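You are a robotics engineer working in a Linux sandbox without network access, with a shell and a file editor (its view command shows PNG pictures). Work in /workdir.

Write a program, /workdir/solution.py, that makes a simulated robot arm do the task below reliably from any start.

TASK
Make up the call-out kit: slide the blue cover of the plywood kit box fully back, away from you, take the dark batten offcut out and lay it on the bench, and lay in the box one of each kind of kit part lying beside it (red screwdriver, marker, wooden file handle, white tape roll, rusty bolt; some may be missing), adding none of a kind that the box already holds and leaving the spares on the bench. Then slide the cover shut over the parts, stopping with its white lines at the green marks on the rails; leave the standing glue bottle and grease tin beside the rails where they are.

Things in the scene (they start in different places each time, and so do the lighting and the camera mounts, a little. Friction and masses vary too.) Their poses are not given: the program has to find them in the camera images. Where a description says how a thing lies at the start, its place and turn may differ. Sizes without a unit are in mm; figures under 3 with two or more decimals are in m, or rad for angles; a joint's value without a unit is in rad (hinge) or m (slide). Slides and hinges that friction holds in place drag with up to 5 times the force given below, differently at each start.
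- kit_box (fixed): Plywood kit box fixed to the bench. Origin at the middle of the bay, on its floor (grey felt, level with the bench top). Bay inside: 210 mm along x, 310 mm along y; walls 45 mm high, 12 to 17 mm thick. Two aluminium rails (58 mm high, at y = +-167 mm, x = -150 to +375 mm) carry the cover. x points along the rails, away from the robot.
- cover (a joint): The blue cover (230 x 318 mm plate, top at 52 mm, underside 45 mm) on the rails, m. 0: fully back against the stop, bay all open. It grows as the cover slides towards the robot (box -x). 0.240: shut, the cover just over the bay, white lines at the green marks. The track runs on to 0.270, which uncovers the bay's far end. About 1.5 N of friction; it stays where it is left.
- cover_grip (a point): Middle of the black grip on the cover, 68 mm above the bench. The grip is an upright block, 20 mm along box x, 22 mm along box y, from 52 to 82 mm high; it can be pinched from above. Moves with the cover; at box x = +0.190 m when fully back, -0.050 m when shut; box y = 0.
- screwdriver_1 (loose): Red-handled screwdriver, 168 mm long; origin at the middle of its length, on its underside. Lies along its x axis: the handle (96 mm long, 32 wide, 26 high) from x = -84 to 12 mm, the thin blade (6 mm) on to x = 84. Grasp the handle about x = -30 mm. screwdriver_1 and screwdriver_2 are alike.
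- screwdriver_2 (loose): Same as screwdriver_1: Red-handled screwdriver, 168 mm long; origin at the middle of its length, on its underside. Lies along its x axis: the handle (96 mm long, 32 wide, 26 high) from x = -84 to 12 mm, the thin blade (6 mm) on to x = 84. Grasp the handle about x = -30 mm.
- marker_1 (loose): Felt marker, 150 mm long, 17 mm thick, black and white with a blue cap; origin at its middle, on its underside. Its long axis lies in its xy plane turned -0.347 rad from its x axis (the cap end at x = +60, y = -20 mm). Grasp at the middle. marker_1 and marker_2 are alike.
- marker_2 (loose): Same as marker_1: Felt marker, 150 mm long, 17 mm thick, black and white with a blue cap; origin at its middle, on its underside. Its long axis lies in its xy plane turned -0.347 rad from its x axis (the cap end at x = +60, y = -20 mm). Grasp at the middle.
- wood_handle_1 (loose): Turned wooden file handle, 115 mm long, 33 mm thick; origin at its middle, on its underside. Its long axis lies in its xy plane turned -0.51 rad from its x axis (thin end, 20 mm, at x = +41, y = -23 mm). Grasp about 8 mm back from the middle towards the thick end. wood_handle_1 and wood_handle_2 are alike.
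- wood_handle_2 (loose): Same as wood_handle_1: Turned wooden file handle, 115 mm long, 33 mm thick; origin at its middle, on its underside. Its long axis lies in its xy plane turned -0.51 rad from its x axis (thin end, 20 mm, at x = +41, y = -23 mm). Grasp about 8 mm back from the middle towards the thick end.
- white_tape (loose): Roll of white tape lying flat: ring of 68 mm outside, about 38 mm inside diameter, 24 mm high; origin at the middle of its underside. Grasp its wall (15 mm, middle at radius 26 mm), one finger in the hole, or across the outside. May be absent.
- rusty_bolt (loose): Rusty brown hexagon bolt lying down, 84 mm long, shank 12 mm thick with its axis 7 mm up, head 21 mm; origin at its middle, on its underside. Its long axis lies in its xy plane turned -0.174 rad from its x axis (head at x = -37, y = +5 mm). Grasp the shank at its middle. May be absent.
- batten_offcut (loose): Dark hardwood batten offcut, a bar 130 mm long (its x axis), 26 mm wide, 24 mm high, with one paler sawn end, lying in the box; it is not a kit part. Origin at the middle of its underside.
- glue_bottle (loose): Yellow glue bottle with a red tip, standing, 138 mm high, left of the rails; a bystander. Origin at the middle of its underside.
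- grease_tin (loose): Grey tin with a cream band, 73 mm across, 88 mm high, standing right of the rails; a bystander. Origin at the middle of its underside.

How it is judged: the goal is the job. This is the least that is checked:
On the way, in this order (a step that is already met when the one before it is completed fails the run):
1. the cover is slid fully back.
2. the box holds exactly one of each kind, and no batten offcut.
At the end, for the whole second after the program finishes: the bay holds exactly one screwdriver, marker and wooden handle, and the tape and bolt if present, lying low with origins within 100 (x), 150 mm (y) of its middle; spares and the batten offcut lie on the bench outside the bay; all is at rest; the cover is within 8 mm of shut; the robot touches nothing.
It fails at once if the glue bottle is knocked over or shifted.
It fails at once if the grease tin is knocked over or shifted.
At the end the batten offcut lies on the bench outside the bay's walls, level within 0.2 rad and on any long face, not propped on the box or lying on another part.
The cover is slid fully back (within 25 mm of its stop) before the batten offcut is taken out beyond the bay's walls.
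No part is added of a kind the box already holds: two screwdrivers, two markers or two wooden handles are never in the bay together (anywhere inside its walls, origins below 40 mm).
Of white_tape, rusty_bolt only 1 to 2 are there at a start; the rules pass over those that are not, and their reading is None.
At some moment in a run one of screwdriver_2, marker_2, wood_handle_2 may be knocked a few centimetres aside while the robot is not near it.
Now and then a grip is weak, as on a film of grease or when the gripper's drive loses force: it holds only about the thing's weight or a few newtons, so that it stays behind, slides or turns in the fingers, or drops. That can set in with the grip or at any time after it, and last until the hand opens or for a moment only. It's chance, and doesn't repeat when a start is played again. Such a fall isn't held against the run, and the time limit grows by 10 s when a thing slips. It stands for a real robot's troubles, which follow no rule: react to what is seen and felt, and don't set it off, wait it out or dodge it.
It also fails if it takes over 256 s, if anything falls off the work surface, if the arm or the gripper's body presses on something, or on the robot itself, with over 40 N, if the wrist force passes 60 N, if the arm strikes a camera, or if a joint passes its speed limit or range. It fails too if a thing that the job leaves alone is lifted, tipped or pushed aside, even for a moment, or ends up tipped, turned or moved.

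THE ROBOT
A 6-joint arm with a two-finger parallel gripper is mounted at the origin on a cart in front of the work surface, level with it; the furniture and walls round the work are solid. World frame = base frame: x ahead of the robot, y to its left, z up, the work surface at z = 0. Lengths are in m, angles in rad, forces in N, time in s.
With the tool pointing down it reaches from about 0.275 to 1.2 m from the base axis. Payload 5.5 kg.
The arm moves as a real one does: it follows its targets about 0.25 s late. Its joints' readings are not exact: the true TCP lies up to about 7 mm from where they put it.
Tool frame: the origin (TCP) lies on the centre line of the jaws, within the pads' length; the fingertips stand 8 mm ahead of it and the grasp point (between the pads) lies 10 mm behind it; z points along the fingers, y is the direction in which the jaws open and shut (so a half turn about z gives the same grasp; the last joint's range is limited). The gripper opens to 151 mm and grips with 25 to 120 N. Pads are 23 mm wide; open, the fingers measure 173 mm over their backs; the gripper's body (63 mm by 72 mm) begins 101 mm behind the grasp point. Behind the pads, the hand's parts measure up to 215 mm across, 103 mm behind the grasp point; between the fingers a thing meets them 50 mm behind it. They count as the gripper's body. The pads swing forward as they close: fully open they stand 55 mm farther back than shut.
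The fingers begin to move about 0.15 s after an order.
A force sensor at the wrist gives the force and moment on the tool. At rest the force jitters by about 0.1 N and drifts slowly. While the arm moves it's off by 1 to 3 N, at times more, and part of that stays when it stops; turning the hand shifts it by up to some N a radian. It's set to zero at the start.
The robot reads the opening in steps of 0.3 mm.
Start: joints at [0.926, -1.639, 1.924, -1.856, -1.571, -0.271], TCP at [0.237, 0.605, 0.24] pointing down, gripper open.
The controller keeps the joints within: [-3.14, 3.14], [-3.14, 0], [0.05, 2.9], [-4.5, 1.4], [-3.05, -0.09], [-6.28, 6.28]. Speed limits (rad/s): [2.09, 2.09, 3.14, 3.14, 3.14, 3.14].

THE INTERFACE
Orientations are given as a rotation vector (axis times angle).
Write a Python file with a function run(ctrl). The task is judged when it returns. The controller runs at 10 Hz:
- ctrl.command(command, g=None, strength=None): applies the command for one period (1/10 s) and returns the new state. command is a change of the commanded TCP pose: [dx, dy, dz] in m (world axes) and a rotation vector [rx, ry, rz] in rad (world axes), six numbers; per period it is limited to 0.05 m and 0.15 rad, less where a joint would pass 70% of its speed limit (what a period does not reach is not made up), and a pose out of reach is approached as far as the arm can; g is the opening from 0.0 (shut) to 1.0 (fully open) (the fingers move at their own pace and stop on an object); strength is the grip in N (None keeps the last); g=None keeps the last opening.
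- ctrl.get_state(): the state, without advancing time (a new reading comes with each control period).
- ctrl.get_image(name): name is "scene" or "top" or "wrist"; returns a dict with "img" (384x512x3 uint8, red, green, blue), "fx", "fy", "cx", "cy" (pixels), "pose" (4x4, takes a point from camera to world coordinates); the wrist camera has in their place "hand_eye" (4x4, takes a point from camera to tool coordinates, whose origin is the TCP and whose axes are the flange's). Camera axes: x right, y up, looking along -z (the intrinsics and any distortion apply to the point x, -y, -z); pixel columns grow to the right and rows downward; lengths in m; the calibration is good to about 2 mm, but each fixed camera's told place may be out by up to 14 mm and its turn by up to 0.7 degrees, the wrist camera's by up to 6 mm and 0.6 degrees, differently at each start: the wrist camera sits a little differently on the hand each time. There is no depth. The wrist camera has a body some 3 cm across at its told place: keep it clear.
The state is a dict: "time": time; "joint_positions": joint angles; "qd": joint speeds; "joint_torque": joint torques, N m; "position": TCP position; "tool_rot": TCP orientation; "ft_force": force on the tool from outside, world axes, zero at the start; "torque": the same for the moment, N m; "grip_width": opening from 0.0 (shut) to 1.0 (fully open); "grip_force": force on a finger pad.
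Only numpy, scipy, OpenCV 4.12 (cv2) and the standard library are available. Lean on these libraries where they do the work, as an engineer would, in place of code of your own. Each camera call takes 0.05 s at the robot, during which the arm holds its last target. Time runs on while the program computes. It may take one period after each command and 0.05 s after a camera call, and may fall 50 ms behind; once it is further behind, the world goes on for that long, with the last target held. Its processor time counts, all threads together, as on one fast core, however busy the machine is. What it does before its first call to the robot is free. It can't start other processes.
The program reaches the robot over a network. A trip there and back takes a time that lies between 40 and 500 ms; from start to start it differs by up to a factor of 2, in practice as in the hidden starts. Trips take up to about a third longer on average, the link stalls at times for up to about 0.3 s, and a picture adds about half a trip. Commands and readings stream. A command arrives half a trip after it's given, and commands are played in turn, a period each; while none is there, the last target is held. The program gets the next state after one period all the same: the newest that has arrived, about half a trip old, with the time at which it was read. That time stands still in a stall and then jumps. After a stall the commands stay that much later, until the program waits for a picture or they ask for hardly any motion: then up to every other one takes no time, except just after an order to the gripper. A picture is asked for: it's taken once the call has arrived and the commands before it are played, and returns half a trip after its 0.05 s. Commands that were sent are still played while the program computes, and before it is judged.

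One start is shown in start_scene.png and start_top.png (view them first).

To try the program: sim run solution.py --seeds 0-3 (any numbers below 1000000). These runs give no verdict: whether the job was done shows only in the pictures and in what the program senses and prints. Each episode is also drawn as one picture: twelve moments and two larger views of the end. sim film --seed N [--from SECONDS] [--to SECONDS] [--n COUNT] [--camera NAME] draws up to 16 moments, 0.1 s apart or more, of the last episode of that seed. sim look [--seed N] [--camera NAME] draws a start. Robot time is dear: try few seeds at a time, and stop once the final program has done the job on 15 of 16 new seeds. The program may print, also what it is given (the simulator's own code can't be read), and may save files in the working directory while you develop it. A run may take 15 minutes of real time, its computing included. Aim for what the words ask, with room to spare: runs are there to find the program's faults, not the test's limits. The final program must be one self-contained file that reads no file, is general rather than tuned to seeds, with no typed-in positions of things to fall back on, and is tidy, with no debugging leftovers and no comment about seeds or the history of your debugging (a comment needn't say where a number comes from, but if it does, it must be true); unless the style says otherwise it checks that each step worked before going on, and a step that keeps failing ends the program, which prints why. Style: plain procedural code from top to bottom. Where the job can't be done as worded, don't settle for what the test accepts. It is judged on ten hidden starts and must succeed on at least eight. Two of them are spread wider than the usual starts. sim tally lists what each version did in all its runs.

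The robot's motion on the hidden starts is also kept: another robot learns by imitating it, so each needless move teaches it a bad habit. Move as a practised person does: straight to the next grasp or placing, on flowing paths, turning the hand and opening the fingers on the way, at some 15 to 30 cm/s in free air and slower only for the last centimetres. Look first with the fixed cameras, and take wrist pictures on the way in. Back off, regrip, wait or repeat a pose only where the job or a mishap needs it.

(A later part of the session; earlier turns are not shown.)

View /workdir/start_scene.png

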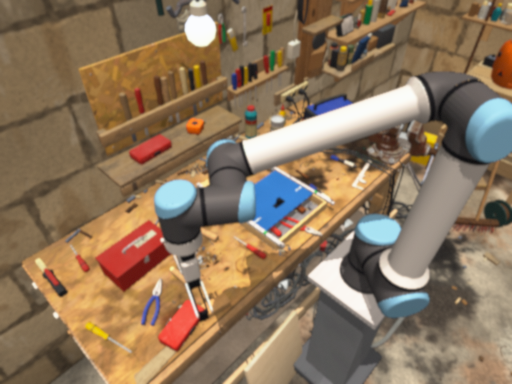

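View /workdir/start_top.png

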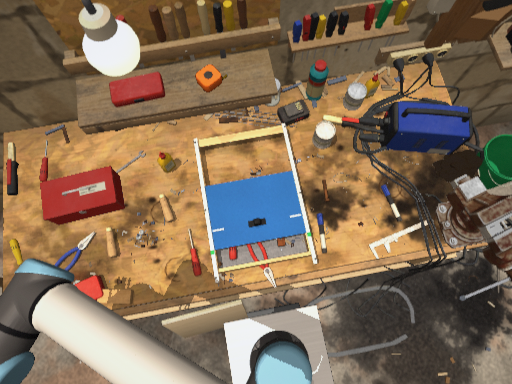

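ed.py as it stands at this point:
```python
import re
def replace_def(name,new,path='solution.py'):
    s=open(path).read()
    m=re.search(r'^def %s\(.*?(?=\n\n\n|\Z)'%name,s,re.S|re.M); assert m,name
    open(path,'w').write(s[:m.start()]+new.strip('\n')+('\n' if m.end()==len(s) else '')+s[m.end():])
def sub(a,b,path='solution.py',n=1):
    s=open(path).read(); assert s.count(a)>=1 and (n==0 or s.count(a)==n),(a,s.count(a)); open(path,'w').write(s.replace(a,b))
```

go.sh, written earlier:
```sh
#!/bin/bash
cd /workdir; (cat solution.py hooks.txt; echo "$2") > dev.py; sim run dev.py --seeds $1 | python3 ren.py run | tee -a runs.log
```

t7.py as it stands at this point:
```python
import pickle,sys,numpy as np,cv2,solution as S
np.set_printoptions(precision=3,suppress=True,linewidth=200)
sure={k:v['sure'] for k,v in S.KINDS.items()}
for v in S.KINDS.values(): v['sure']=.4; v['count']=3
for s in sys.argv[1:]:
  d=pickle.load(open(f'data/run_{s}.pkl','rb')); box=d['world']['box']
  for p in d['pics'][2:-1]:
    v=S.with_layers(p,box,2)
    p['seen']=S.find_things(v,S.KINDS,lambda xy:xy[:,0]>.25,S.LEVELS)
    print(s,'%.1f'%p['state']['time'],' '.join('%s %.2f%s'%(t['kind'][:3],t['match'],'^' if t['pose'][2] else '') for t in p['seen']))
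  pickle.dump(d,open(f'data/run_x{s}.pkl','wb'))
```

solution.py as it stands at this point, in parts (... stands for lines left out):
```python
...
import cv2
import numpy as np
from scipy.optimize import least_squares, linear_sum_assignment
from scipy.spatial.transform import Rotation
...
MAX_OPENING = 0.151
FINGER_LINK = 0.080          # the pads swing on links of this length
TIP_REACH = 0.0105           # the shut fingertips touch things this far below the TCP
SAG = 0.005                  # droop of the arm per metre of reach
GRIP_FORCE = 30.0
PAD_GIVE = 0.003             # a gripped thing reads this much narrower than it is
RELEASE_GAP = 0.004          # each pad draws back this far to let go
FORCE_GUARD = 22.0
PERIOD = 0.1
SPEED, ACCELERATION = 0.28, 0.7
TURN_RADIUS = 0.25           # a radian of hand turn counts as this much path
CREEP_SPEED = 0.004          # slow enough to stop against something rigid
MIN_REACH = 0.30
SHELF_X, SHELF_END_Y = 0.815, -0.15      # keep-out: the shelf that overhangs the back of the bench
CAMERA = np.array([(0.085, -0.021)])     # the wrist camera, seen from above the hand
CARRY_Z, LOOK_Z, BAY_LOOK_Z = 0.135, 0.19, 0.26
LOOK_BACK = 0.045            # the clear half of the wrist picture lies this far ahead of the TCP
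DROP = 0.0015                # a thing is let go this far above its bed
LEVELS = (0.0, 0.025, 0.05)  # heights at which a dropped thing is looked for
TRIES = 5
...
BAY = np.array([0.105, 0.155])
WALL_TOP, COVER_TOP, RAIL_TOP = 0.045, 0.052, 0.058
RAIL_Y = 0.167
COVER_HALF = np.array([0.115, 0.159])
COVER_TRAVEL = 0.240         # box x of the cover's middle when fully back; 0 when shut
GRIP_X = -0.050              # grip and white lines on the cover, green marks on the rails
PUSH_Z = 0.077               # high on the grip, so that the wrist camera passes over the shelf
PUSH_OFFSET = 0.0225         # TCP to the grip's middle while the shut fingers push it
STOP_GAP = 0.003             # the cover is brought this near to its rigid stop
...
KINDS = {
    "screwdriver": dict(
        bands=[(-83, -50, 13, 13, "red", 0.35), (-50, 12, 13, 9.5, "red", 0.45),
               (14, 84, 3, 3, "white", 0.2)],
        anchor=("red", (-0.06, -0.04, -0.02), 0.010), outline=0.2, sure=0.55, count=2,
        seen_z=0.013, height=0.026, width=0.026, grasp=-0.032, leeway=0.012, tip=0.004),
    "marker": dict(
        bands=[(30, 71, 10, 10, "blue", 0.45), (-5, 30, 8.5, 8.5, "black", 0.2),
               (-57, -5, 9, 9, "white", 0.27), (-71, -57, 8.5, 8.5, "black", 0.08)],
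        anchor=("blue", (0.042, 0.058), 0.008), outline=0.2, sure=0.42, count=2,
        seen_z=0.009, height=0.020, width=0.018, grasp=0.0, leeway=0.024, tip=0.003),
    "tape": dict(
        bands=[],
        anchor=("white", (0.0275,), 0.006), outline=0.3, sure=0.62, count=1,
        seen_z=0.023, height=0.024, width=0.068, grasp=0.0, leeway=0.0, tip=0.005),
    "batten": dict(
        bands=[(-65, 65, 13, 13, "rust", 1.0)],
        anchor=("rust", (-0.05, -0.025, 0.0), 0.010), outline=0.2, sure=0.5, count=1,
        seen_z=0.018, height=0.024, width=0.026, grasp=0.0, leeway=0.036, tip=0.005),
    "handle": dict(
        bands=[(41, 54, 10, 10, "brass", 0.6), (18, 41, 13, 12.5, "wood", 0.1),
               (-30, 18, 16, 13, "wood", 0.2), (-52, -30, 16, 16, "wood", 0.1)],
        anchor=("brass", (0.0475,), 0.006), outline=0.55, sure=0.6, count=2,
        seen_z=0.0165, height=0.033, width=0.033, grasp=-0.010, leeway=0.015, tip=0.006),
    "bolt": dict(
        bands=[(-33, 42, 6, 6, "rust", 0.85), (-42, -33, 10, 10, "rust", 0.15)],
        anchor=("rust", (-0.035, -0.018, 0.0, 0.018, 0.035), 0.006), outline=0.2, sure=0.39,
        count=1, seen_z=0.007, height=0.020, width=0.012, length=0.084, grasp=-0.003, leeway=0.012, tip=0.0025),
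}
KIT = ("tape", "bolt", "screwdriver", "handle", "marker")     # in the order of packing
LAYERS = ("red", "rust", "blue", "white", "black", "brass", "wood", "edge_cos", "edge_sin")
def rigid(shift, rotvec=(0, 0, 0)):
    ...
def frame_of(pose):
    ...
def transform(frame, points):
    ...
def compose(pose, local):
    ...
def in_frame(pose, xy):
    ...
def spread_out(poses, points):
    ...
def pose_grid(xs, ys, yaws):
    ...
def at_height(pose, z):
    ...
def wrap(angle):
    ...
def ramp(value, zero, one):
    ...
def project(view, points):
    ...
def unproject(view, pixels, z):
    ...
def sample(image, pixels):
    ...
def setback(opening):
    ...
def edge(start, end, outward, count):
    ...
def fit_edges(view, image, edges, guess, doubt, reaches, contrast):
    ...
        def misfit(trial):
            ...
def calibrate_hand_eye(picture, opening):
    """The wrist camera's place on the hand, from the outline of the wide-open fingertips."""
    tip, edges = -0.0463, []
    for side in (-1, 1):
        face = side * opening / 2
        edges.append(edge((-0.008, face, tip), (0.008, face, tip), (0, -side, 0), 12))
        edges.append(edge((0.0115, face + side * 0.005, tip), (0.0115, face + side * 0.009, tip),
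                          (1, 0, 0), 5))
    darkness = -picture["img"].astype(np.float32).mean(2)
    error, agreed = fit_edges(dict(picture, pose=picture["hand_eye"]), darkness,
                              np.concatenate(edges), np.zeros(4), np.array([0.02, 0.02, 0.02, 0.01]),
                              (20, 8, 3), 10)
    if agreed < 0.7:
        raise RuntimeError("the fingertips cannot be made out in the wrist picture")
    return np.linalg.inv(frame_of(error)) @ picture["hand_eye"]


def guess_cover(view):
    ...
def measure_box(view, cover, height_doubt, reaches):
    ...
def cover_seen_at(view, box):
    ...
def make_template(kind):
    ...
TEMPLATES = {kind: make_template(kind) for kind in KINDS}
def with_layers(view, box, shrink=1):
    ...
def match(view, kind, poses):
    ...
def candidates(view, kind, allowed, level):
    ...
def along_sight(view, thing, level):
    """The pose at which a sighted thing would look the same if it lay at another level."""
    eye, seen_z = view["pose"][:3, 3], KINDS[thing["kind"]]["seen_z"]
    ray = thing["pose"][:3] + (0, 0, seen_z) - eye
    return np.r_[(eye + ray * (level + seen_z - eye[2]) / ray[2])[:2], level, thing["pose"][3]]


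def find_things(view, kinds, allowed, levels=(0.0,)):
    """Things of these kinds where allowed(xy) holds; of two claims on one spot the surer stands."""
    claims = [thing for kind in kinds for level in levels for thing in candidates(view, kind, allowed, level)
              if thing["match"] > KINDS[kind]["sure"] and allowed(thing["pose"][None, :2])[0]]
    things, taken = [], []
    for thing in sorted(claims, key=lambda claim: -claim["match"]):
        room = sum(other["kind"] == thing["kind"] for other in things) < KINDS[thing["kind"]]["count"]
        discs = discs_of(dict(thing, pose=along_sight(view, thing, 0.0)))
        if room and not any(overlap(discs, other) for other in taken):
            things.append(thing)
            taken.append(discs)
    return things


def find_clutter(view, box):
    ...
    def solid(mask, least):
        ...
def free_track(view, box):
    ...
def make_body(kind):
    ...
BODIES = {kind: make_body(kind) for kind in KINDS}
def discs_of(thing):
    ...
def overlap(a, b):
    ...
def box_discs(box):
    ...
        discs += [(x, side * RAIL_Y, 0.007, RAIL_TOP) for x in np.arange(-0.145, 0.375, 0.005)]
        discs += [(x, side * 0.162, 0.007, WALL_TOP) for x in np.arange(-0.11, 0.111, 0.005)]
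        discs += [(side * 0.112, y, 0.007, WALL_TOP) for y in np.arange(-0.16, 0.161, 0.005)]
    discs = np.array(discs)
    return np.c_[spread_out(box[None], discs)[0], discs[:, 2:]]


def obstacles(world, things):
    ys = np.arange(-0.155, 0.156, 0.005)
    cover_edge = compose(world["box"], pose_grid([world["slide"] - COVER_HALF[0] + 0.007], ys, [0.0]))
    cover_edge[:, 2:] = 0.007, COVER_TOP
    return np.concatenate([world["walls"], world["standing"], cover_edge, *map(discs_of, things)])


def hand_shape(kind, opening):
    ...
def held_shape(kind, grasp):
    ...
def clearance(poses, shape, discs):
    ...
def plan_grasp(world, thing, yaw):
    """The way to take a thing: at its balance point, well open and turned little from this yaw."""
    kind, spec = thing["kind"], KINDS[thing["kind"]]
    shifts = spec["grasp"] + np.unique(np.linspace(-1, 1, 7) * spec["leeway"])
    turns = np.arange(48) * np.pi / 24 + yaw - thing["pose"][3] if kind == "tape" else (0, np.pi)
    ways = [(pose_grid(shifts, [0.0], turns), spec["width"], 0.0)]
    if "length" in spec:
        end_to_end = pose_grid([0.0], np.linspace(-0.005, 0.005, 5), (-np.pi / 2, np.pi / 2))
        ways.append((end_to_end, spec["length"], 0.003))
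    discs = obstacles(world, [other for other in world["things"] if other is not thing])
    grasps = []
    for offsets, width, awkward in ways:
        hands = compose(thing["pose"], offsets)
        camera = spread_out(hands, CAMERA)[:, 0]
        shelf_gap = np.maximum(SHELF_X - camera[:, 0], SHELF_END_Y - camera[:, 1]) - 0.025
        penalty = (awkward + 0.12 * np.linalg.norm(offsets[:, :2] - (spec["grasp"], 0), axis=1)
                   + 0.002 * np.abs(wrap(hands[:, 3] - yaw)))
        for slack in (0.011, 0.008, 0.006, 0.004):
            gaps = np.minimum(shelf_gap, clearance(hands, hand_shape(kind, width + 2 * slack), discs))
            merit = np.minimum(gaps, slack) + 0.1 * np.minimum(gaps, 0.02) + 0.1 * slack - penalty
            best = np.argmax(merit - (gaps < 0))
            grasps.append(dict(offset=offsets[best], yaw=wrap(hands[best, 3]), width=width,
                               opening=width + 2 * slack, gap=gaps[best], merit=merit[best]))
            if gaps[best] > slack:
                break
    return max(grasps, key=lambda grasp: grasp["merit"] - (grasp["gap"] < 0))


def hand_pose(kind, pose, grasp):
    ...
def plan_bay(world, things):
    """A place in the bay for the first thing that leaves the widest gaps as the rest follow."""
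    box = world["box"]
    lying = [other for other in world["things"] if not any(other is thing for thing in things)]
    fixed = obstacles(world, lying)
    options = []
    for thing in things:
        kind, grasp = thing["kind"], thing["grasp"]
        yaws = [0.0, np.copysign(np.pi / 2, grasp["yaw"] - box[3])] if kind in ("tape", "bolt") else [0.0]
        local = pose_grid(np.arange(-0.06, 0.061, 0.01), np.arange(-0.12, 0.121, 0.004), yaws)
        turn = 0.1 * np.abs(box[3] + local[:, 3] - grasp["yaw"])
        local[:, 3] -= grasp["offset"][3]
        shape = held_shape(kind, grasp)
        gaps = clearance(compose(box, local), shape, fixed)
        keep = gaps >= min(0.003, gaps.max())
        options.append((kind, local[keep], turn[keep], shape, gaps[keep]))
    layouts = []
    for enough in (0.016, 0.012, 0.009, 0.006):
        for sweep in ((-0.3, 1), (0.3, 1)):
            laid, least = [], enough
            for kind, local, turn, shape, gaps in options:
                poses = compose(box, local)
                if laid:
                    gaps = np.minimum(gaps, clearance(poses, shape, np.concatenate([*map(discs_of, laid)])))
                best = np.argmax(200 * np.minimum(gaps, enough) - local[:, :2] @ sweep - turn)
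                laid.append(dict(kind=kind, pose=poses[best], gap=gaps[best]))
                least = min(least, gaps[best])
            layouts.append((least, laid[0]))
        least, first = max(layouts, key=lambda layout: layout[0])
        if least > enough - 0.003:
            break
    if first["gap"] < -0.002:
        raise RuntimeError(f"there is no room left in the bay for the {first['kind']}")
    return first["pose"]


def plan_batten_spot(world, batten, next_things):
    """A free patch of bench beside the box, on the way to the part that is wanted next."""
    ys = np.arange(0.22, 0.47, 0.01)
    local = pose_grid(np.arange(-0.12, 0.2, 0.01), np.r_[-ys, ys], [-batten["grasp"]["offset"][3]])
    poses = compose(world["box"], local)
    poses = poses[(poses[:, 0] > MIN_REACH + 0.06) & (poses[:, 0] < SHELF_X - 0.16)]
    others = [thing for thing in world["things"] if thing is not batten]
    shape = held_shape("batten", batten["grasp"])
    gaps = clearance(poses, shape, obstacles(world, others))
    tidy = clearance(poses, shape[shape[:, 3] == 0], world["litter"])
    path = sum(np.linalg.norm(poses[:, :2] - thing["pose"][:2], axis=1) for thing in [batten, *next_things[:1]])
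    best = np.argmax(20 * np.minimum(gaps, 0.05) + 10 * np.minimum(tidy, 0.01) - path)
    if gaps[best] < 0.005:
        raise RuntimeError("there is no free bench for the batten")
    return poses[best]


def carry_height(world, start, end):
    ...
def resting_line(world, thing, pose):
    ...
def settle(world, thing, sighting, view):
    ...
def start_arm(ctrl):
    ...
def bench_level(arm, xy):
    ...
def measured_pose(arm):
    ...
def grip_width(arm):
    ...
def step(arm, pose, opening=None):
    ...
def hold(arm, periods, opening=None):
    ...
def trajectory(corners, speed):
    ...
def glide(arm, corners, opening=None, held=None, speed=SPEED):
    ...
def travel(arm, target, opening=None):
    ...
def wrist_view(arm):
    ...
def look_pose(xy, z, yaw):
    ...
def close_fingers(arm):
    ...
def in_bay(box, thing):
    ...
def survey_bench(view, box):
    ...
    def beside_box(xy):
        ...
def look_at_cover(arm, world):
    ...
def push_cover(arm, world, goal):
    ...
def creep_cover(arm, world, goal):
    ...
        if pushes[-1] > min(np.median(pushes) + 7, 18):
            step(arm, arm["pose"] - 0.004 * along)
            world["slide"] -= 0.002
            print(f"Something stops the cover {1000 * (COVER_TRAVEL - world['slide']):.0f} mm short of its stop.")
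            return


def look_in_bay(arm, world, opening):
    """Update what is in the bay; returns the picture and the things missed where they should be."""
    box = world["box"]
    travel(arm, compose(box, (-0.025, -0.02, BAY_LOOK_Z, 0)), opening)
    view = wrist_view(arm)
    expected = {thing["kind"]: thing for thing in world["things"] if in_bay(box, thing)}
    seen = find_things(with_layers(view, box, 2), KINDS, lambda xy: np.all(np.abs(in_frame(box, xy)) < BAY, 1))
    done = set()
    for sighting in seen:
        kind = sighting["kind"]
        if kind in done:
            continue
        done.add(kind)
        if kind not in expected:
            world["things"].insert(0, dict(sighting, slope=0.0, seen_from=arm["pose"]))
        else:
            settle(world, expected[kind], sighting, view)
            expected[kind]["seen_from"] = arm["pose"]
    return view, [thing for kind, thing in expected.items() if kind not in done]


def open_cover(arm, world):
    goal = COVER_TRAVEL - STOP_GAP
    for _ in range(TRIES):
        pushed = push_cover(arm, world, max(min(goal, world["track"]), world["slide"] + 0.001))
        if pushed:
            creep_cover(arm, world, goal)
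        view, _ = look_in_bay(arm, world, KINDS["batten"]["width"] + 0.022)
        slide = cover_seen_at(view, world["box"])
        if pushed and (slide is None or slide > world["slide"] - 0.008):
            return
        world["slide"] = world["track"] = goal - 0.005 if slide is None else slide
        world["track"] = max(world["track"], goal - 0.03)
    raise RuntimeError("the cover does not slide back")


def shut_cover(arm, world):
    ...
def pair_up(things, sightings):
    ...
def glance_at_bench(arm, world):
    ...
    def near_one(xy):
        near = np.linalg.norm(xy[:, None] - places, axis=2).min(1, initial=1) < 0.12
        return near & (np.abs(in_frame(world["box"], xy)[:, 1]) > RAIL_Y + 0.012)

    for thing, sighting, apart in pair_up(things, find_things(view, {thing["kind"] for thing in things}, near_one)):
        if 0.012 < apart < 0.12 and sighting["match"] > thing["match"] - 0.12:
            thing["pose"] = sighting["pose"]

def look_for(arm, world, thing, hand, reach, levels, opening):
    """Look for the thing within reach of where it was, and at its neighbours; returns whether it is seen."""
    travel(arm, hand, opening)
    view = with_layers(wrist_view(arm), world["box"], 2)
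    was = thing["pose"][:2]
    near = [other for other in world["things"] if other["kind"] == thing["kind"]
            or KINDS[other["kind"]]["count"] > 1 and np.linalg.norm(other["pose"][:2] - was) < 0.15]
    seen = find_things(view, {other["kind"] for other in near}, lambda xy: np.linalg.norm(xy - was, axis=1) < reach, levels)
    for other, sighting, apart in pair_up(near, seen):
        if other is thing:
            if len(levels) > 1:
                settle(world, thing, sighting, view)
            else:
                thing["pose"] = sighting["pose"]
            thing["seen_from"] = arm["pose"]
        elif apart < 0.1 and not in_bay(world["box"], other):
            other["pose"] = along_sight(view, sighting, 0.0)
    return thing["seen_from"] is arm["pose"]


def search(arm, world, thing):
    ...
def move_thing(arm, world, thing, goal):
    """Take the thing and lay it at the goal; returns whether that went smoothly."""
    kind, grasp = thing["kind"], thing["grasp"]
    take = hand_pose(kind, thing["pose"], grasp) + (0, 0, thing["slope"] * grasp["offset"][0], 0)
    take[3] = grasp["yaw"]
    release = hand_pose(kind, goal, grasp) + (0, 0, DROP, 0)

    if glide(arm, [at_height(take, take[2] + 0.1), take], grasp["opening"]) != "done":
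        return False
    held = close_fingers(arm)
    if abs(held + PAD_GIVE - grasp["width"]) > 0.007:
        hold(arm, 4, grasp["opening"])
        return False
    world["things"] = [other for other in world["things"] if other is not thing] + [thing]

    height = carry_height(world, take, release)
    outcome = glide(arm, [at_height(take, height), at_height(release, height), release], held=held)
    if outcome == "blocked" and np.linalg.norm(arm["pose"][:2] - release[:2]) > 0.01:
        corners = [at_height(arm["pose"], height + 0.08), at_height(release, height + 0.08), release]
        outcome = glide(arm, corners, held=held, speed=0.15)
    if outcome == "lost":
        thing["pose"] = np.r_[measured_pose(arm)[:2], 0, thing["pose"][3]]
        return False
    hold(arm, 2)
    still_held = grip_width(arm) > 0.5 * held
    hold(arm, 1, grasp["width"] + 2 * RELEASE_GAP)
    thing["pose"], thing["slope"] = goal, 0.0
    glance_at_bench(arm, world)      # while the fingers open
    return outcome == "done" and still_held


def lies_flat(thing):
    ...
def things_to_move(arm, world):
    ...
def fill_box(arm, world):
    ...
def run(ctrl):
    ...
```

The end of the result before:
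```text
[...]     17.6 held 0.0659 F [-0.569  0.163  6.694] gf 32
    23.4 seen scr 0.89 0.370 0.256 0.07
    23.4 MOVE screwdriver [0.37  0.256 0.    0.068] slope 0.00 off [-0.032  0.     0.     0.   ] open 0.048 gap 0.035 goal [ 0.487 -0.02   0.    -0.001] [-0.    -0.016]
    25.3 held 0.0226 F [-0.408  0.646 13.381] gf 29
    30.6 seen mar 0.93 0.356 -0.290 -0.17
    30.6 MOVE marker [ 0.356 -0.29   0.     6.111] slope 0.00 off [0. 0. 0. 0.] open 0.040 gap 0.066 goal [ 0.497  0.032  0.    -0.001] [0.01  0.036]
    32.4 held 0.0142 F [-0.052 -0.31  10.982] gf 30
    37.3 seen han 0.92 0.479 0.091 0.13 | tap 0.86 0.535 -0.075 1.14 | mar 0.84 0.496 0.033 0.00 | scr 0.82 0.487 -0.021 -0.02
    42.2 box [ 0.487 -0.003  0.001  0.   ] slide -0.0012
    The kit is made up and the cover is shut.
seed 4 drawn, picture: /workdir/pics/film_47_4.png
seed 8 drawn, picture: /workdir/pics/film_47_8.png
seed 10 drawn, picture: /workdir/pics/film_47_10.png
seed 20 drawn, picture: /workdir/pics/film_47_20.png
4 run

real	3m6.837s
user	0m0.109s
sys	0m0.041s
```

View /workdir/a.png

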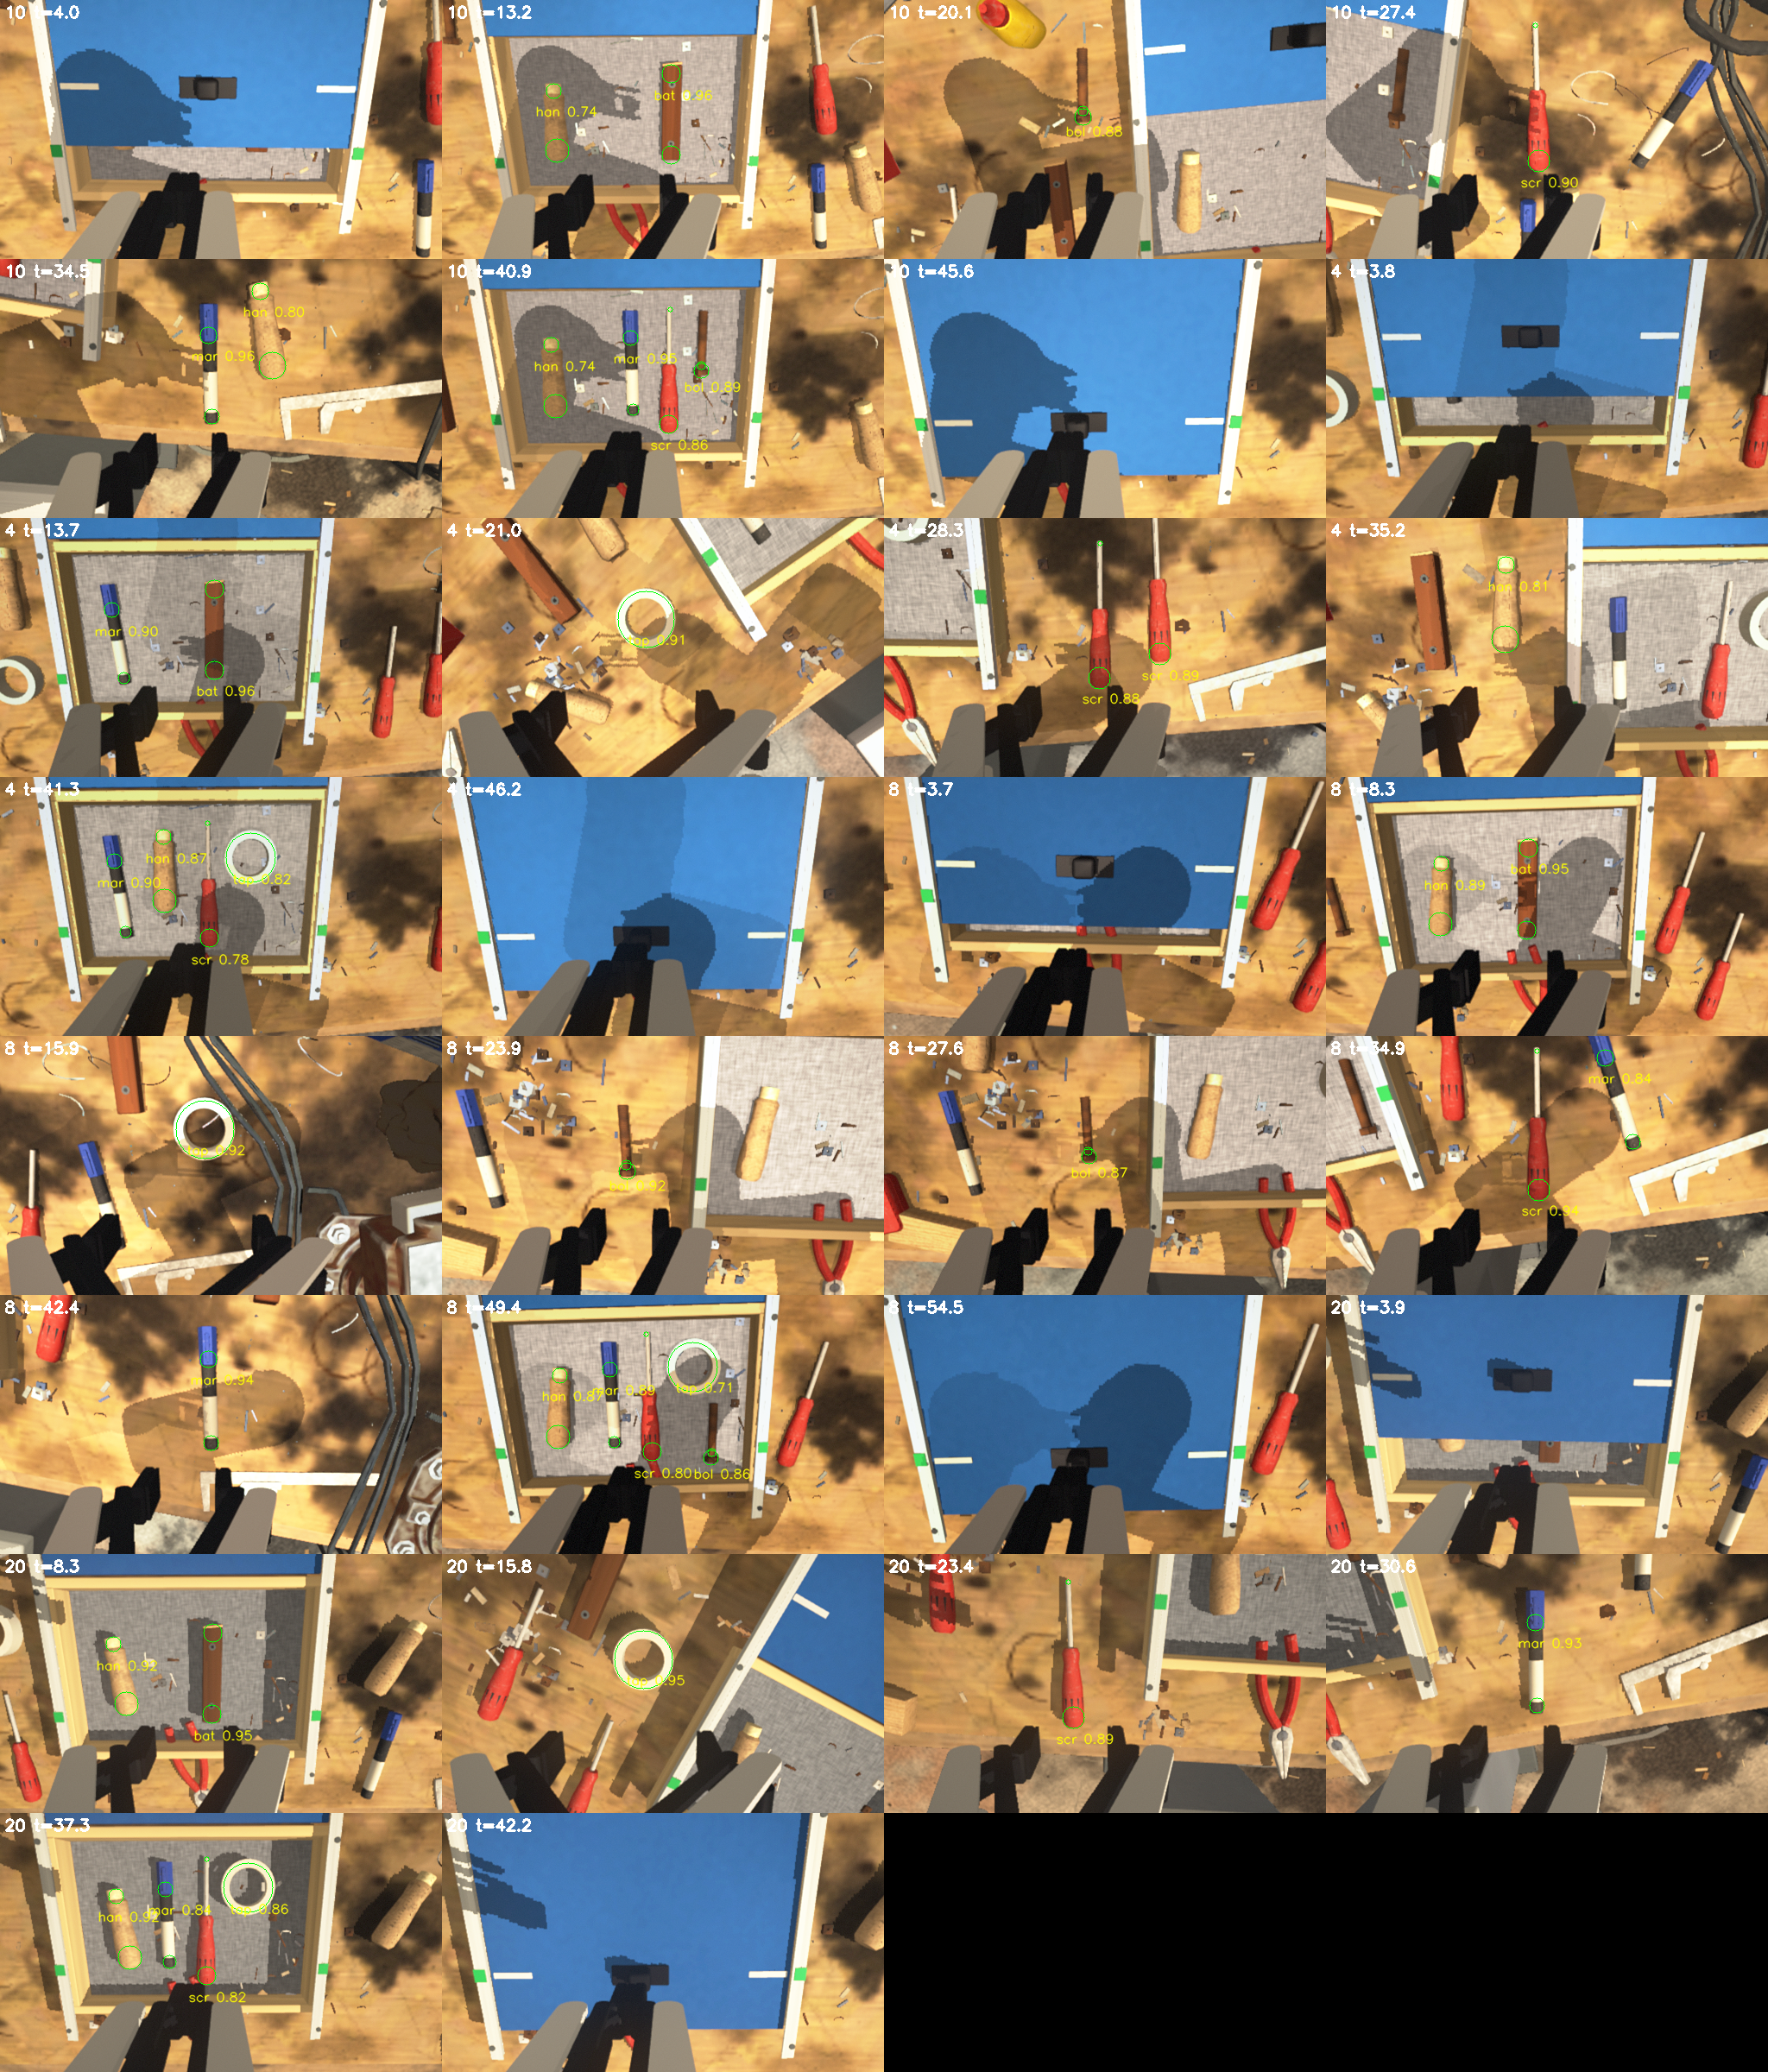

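```bash
cd /workdir; cat > t12.py <<'E'
import pickle,sys,numpy as np,cv2,solution as S
from scipy.spatial.transform import Rotation as R
np.set_printoptions(precision=1,suppress=True,linewidth=200)
rows=[]
for s in sys.argv[1:]:
    d=pickle.load(open(f'data/run_{s}.pkl','rb')); c=d['first']; w=d['pics'][0]['state']['grip_width']*.151
    H=S.calibrate_hand_eye(c,w); E=c['hand_eye']@np.linalg.inv(H)
    out=[]
    for p in d['pics'][1:]:
        if 'top' in p: continue
        w2=p['state']['grip_width']*.151
        if w2<.046: continue
        tip=.008-S.setback(w2); edges=[]
        for side in (-1,1):
            face=side*w2/2
            edges.append(S.edge((-0.008, face, tip), (0.008, face, tip), (0, -side, 0), 12))
            edges.append(S.edge((0.0115, face + side * 0.005, tip), (0.0115, face + side * 0.009, tip),(1, 0, 0), 5))
        e,a=S.fit_edges(dict(p,pose=H),-p['img'].astype('f4').mean(2),np.concatenate(edges),np.zeros(4),np.array([.02,.02,.02,.02]),(5,3),10); out.append(str(e*1000))
    print(s,E[:3,3]*1000,R.from_matrix(E[:3,:3]).as_rotvec()[2]*1000,*out[:4])
    row=[]; im=(255*(c['img'][...,::-1]/255.)**0.6).astype('u1')
    for k in (-1,1):
        uv=S.project(dict(c,pose=H),np.array([[.0115,k*(w/2+.01),-.0463],[.0115,k*w/2,-.0463],[-.0115,k*w/2,-.0463]])); big=cv2.resize(im,None,fx=4,fy=4,interpolation=0)
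        cv2.polylines(big,[((uv+.5)*4).astype('i4')],False,(0,255,0)); u0=int(max(0,uv[1,0]-30)*4);v0=int((uv[1,1]-20)*4); row.append(big[v0:v0+300,u0:u0+240])
    rows.append(np.hstack(row))
while len(rows)%4: rows.append(rows[0]*0)
cv2.imwrite('a.png',np.vstack([np.hstack(rows[i:i+4]) for i in range(0,len(rows),4)]))
E
python3 t12.py 8 20 6 4 10 23 2 1
```

View /workdir/a.png

```text
8 [ 0.5 -1.4 -1.9] -23.57872924172975 [-2.5  0.   0.1 30.5] [-2.8  0.   0.3 28.6] [-2.5  0.   0.  31.5]
20 [-0.7  0.3 -3.2] -2.6246266388154895 [0.  0.  0.1 2.8] [-0.1  0.  -0.1  2.4] [ 0.1  0.  -0.1  1.6]
6 [-0.8  1.9 -5.2] -2.327554261895574 [-0.  -0.1  0.3  1.3] [ 0.  -0.1  0.1 -0.2] [ 0.  -0.1  0.1  0.3] [ 0.  -0.1 -0.  -0.6]
4 [0.1 0.2 3.9] -5.433954174782434 [-0.2 -0.   0.3 -1.8] [-0.1 -0.  -0.1 -0.7] [-0.2  0.   0.1 -2. ] [-0.2 -0.1  0.4 -2.1]
10 [-4.4 -3.8  1.7] -4.456621188362696 [ 0.2 -0.1 -0.1  2.5] [ 0.3 -0.  -0.5  1.3]
23 [-2.   1.1 -5.5] 6.791886657353676 [-0.1  0.1 -0.3 -1.1] [-0.2  0.1 -0.1 -1.3] [-0.1  0.1 -0.2 -1. ] [-0.   0.1 -0.1 -3.2]
2 [-5.1  1.5  0. ] 7.404984740351224 [ 0.3  0.2 -0.5 -2.3] [ 0.3  0.2 -0.4 -2.1] [ 0.3  0.2 -0.4  2.4]
1 [-3.2 -3.9 -1.8] -5.039920221924366 [ 0.  -0.   0.2  1.9] [ 0.  -0.   0.1  1.3] [ 0.  -0.   0.1  2.9] [-3.1 -1.1  9.8  0.9]
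```

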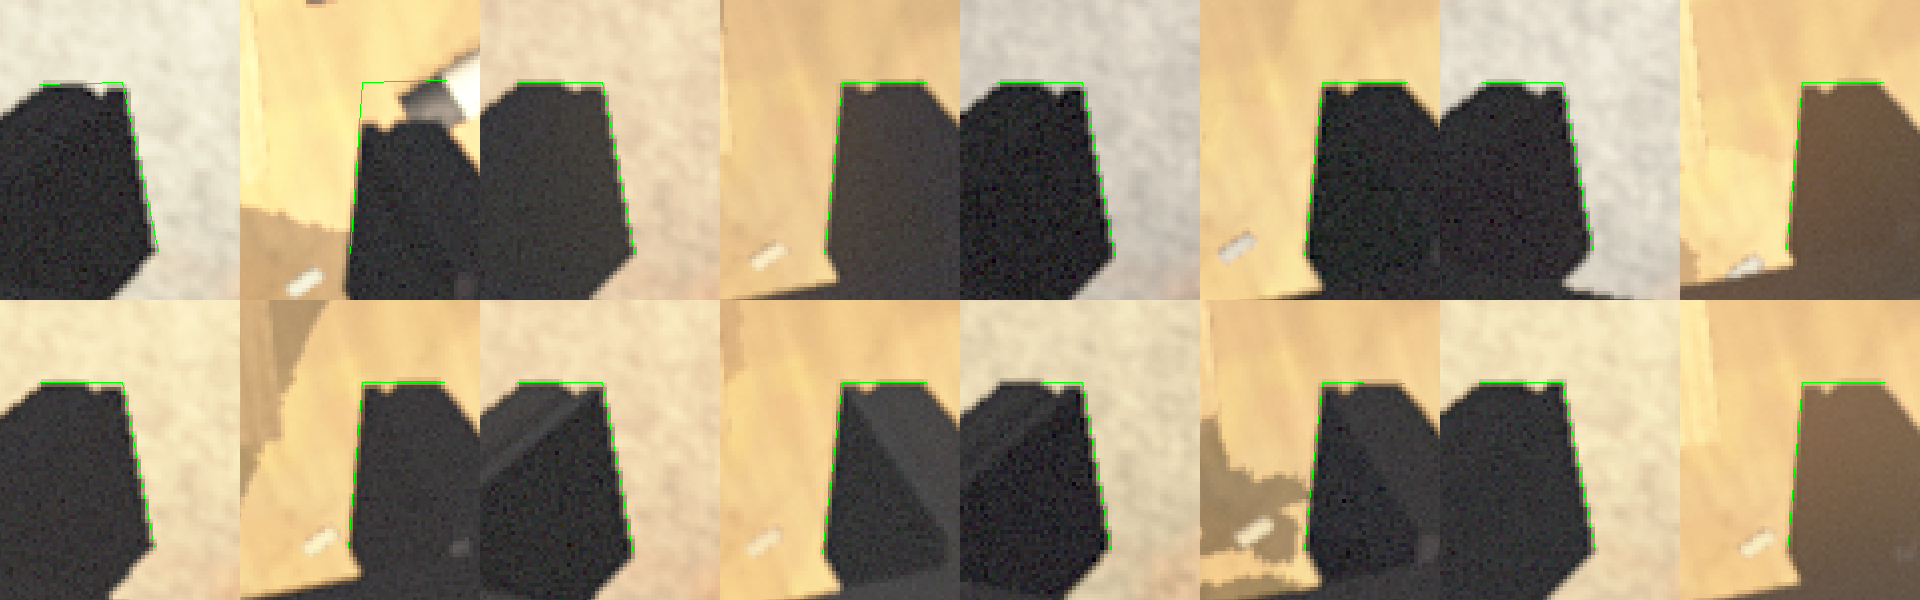

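```bash
cd /workdir; python3 - <<'E'
from ed import *
sub('''    darkness = -picture["img"].astype(np.float32).mean(2)
    error, agreed = fit_edges(dict(picture, pose=picture["hand_eye"]), darkness,
                              np.concatenate(edges), np.zeros(4), np.array([0.02, 0.02, 0.02, 0.01]),
                              (20, 8, 3), 10)
''','''    view, edges = dict(picture, pose=picture["hand_eye"]), np.concatenate(edges)
    doubt = np.array([0.01, 0.01, 0.01, 0.005])
    shade = picture["img"].astype(np.float32).mean(2)
    smooth = cv2.GaussianBlur(shade, None, 0.8)
    # clipped at first, so that only the border of the blackest thing about makes an edge
    above_black = np.clip(smooth - cv2.erode(smooth, np.ones((25, 25))), 0, 35)
    error, _ = fit_edges(view, -above_black, edges, np.zeros(4), doubt, (22, 8), 8)
    error, agreed = fit_edges(view, -shade, edges, error, doubt, (3, 2), 8)
''')
sub('''def find_things(view, kinds, allowed, levels=(0.0,)):
    """Things of these kinds where allowed(xy) holds; of two claims on one spot the surer stands."""''','''def find_things(view, kinds, allowed, levels=(0.0,), expected=()):
    """Things of these kinds where allowed(xy) holds; of two claims on one spot the surer stands."""''')
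sub('if thing["match"] > KINDS[kind]["sure"] and allowed','if thing["match"] > KINDS[kind]["sure"] * (0.8 if kind in expected else 1)\n              and allowed')
replace_def('look_in_bay','''
def look_in_bay(arm, world, opening):
    """Update what is in the bay; returns the picture and the things missed where they should be."""
    box = world["box"]
    travel(arm, compose(box, (-0.025, -0.02, BAY_LOOK_Z, 0)), opening)
    view = wrist_view(arm)
    inside = {thing["kind"]: thing for thing in world["things"] if in_bay(box, thing)}
    outside = {kind: [thing for thing in world["things"] if thing["kind"] == kind and not in_bay(box, thing)]
               for kind in KINDS}
    expected = [kind for kind in KINDS if kind in inside or len(outside[kind]) == KINDS[kind]["count"] - 1
                and kind not in ("tape", "bolt")]
    seen = find_things(with_layers(view, box, 2), KINDS,
                       lambda xy: np.all(np.abs(in_frame(box, xy)) < BAY - 0.005, 1), (0.0,), expected)
    best = {sighting["kind"]: sighting for sighting in reversed(seen)}
    for kind, sighting in best.items():
        if kind in inside:
            settle(world, inside[kind], sighting, view)
            inside[kind]["seen_from"] = arm["pose"]
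            continue
        if len(outside[kind]) == KINDS[kind]["count"]:      # one too many: the least sure is false
            weakest = min(outside[kind], key=lambda thing: thing["match"])
            if weakest["match"] > sighting["match"] - 0.05:
                continue
            world["things"] = all_but(world, weakest)
        world["things"].insert(0, dict(sighting, slope=0.0, seen_from=arm["pose"]))
    return view, [thing for kind, thing in inside.items() if kind not in best]
''')
sub('''def obstacles(world''','''def all_but(world, *things):
    return [other for other in world["things"] if not any(other is thing for thing in things)]


def obstacles(world''')
sub('[other for other in world["things"] if other is not thing]','all_but(world, thing)',n=0)
sub('''    lying = [other for other in world["things"] if not any(other is thing for thing in things)]
    fixed = obstacles(world, lying)''','''    fixed = obstacles(world, all_but(world, *things))''')
sub('''    others = [thing for thing in world["things"] if thing is not batten]
''','')
sub('obstacles(world, others))','obstacles(world, all_but(world, batten)))')
sub('width=0.026, grasp=0.0, leeway=0.036','width=0.026, length=0.130, grasp=0.0, leeway=0.036')
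sub('''        for slack in (0.011, 0.008, 0.006, 0.004):
''','''        for slack in (0.011, 0.008, 0.006, 0.004):
            slack = min(slack, (MAX_OPENING - width) / 2)
''')
sub('''                thing["pose"] = sighting["pose"]
            thing["seen_from"] = arm["pose"]''','''                thing["pose"] = sighting["pose"]
            thing["seen_from"] = arm["pose"]''')
E
python3 t12.py 8 20 6 4 10 23 2 1 | cut -c1-150
./go.sh 3,5,11,14 "DROPS={k:(lambda b,p,y=y:abs(b[1])<y and p[2]>.1) for k,y in dict(tape=.205,screwdriver=.19,handle=.16,bolt=.215).items()}; DROPS['batten']=lambda b,p:abs(b[1])>.12" | cut -c1-230
```

```text
8 [-2.1 -1.4 -1.9] 7.165135265080978 [0.1 0.1 0.1 0. ] [-0.2  0.1  0.3 -2. ] [ 0.1  0.1 -0.1  0.8]
20 [-0.7  0.3 -3.2] -2.5938003669428555 [0.  0.  0.1 2.7] [-0.1  0.  -0.1  2.4] [ 0.1  0.  -0.1  1.6]
6 [-0.8  1.9 -5.3] -2.3481279301325797 [-0.  -0.1  0.3  1.3] [ 0.  -0.1  0.1 -0.3] [ 0.  -0.1  0.1  0.3] [ 0.  -0.1 -0.  -0.7]
4 [0.1 0.2 3.9] -5.429927868551666 [-0.2 -0.   0.2 -1.7] [-0.1 -0.  -0.1 -0.7] [-0.2  0.   0.1 -2. ] [-0.2 -0.1  0.4 -2.2]
10 [-4.3 -3.8  1.7] -4.457043194801744 [ 0.2 -0.1 -0.1  2.5] [ 0.3 -0.  -0.5  1.3]
23 [-1.9  1.1 -5.6] 6.842892198342921 [-0.1  0.1 -0.2 -1.1] [-0.2  0.1 -0.1 -1.4] [-0.1  0.1 -0.2 -1. ] [-0.   0.1 -0.1 -3.3]
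2 [-5.1  1.5  0. ] 7.453196913339436 [ 0.3  0.2 -0.4 -2.4] [ 0.3  0.2 -0.4 -2.1] [ 0.3  0.2 -0.4  2.4]
1 [-3.2 -3.9 -1.9] -5.080595013538188 [ 0.  -0.   0.2  1.9] [ 0.  -0.   0.1  1.3] [ 0.  -0.   0.1  2.9] [-3.1 -1.1  9.8  0.9]
seed 3: stopped at 30.32 s: the force at the wrist passed 60 N (30.32 s, 0.88 s of it while the program computed)
  peaks (forces smoothed over 0.04 s; joint_speed as a share of its limit): {'wrist_N': 61.84, 'joint_speed': 0.28}
  printed:
    0.3 box [ 0.48  -0.027  0.     0.023] slide 0.1098
    0.5 top scr 0.90 0.598 -0.296 0.21 | mar 0.88 0.426 -0.486 -0.01 | mar 0.88 0.412 -0.363 0.03 | tap 0.87 0.565 -0.389 1.05 | scr 0.85 0.460 0.376 -0.01 | han 0.75 0.409 0.316 -0.01 | bol 0.72 0.535 0.267 0.40
    4.1 box [ 0.479 -0.017 -0.001  0.015] slide 0.1119
    8.4 seen bat 0.94 0.484 -0.054 -0.02 | han 0.88 0.476 0.084 -0.10
    8.4 cover at 0.2350000000000002
    8.7 MOVE batten [ 0.484 -0.054  0.    -0.015] slope 0.00 off [0. 0. 0. 0.] open 0.048 gap 0.068 goal [ 0.403 -0.278  0.     0.015] [-0.08 -0.26]
    10.7 held 0.0246 F [-1.742  0.28   4.443] gf 31
    11.6 TEST DROP batten
    12.3 GLIDE lost [ 0.403 -0.277  0.094  0.015] [-0.473 -1.44   0.747]
    The batten slipped or was missed; looking for it.
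    13.8 seen bat 0.95 0.460 -0.121 3.10^0.025 | mar 0.94 0.421 -0.474 -0.02 | mar 0.93 0.408 -0.350 0.02
    13.8 MOVE batten [ 0.459 -0.113  0.     3.104] slope 0.00 off [0.    0.    0.    3.142] open 0.048 gap 0.010 goal [ 0.413 -0.268  0.    -3.127] [-0.07 -0.25]
    16.1 held 0.0226 F [-2.518  0.56  10.443] gf 31
    20.2 seen tap 0.82 0.565 -0.380 -0.97 | scr 0.77 0.596 -0.288 0.19
    20.3 MOVE tape [ 0.565 -0.38   0.     5.318] slope 0.00 off [ 0.     0.     0.    -5.303] open 0.090 gap 0.015 goal [ 0.53  -0.096  0.     5.318] [ 0.05 -0.08]
    22.1 held 0.0657 F [-0.135  0.431  5.158] gf 32
    23.3 TEST DROP tape
    24.1 GLIDE lost [ 0.53  -0.096  0.044  0.015] [ 0.703  2.012 -0.294]
    The tape slipped or was missed; looking for it.
    25.5 seen tap 0.97 0.551 -0.241 2.18^0.025
    25.6 MOVE tape [ 0.55  -0.245  0.013  2.184] slope -0.38 off [0.    0.    0.    2.936] open 0.090 gap 0.014 goal [ 0.501 -0.125  0.    -4.492] [ 0.02  -0.108]
    28.3 held 0.0654 F [-1.512  1.125  8.49 ] gf 30
seed 5: ran (16.66 s, 0.63 s of it while the program computed)
  peaks (forces smoothed over 0.04 s; joint_speed as a share of its limit): {'wrist_N': 12.46, 'joint_speed': 0.25}
  printed:
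    0.5 box [ 0.504  0.015 -0.    -0.062] slide 0.1123
    0.8 top tap 0.93 0.335 0.354 0.82 | scr 0.89 0.478 0.328 0.37 | scr 0.88 0.409 -0.279 -0.28 | mar 0.83 0.553 -0.362 -0.22 | han 0.81 0.595 -0.236 0.42 | bol 0.76 0.498 -0.435 -0.25 | han 0.74 0.466 0.467 -0.13
    4.2 box [ 0.51   0.016 -0.001 -0.056] slide 0.1151
    9.5 seen bat 0.96 0.511 -0.049 -3.06 | mar 0.78 0.510 0.118 -0.02
    9.5 cover at 0.2340000000000002
    9.9 MOVE batten [ 0.511 -0.049  0.     3.224] slope 0.00 off [0.    0.    0.    3.142] open 0.048 gap 0.040 goal [ 0.574  0.273  0.    -3.198] [0.05 0.26]
    12.0 held 0.0246 F [ 1.58  -0.296  2.289] gf 30
    13.2 TEST DROP batten
    13.8 GLIDE lost [ 0.574  0.271  0.095 -0.055] [ 0.026 -0.105  1.804]
    The batten slipped or was missed; looking for it.
    15.3 seen bat 1.00 0.551 0.154 -0.04 | mar 0.77 0.511 0.105 -0.18
    Stopped: there is no room for the fingers round the batten
seed 11: ran (15.02 s, 0.75 s of it while the program computed)
  peaks (forces smoothed over 0.04 s; joint_speed as a share of its limit): {'wrist_N': 11.04, 'joint_speed': 0.28}
  printed:
    0.3 box [ 0.466 -0.001 -0.009 -0.108] slide 0.1044
    0.6 top tap 0.89 0.452 -0.324 -1.97 | mar 0.89 0.456 -0.467 -0.21 | scr 0.88 0.464 0.273 -0.63 | mar 0.87 0.460 0.475 0.00 | han 0.74 0.333 -0.234 -0.14 | bol 0.73 0.648 0.208 -0.61 | han 0.68 0.597 -0.301 -0.40
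    4.1 box [ 0.481 -0.004 -0.001 -0.117] slide 0.1064
    8.5 seen bat 0.95 0.461 -0.069 -0.13 | scr 0.86 0.497 0.086 -0.07
    8.5 cover at 0.2350000000000002
    8.8 MOVE batten [ 0.461 -0.069  0.     6.156] slope 0.00 off [0. 0. 0. 0.] open 0.048 gap 0.038 goal [ 0.585 -0.408  0.    -0.117] [ 0.15 -0.39]
    10.8 held 0.0246 F [-1.011  0.14   7.892] gf 32
    11.6 TEST DROP batten
    12.3 GLIDE lost [ 0.546 -0.302  0.135 -0.12 ] [-0.092 -0.417 -0.322]
    The batten slipped or was missed; looking for it.
    13.7 seen bat 0.82 0.485 -0.143 -0.11
    Stopped: there is no room for the fingers round the batten
seed 14: ran (20.16 s, 0.72 s of it while the program computed)
  peaks (forces smoothed over 0.04 s; joint_speed as a share of its limit): {'wrist_N': 11.02, 'joint_speed': 0.29}
  printed:
    0.2 box [ 0.507  0.007 -0.     0.095] slide 0.0550
    0.4 top tap 0.90 0.472 0.303 2.72 | scr 0.89 0.643 -0.228 0.43 | mar 0.87 0.427 -0.344 -0.49 | scr 0.86 0.472 0.413 -0.02 | han 0.85 0.475 -0.277 -0.30 | han 0.79 0.603 -0.374 -0.18 | bol 0.78 0.420 0.233 -0.22
    3.8 box [ 0.51  -0.01  -0.001  0.08 ] slide 0.0566
    8.3 seen bat 0.94 0.507 -0.078 -2.92 | mar 0.78 0.501 0.096 0.05
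    8.3 cover at 0.2360000000000002
    8.5 MOVE batten [ 0.507 -0.078  0.     3.359] slope 0.00 off [0.    0.    0.    3.142] open 0.048 gap 0.038 goal [ 0.623  0.33   0.    -3.061] [0.14 0.33]
    10.8 held 0.0246 F [-2.344  0.996  8.807] gf 32
    12.1 TEST DROP batten
    12.8 GLIDE lost [0.609 0.281 0.131 0.097] [ 1.852  1.098 -0.783]
    The batten slipped or was missed; looking for it.
    14.2 seen mar 0.59 0.499 0.094 0.06
    15.5 seen 
    17.3 seen mar 0.85 0.501 0.094 0.05
    18.8 seen bat 0.54 0.555 0.120 3.03 | mar 0.48 0.499 0.094 0.08
    Stopped: there is no room for the fingers round the batten
seed 3 drawn, picture: /workdir/pics/film_51_3.png
seed 5 drawn, picture: /workdir/pics/film_51_5.png
seed 11 drawn, picture: /workdir/pics/film_51_11.png
seed 14 drawn, picture: /workdir/pics/film_51_14.png
4 run
```

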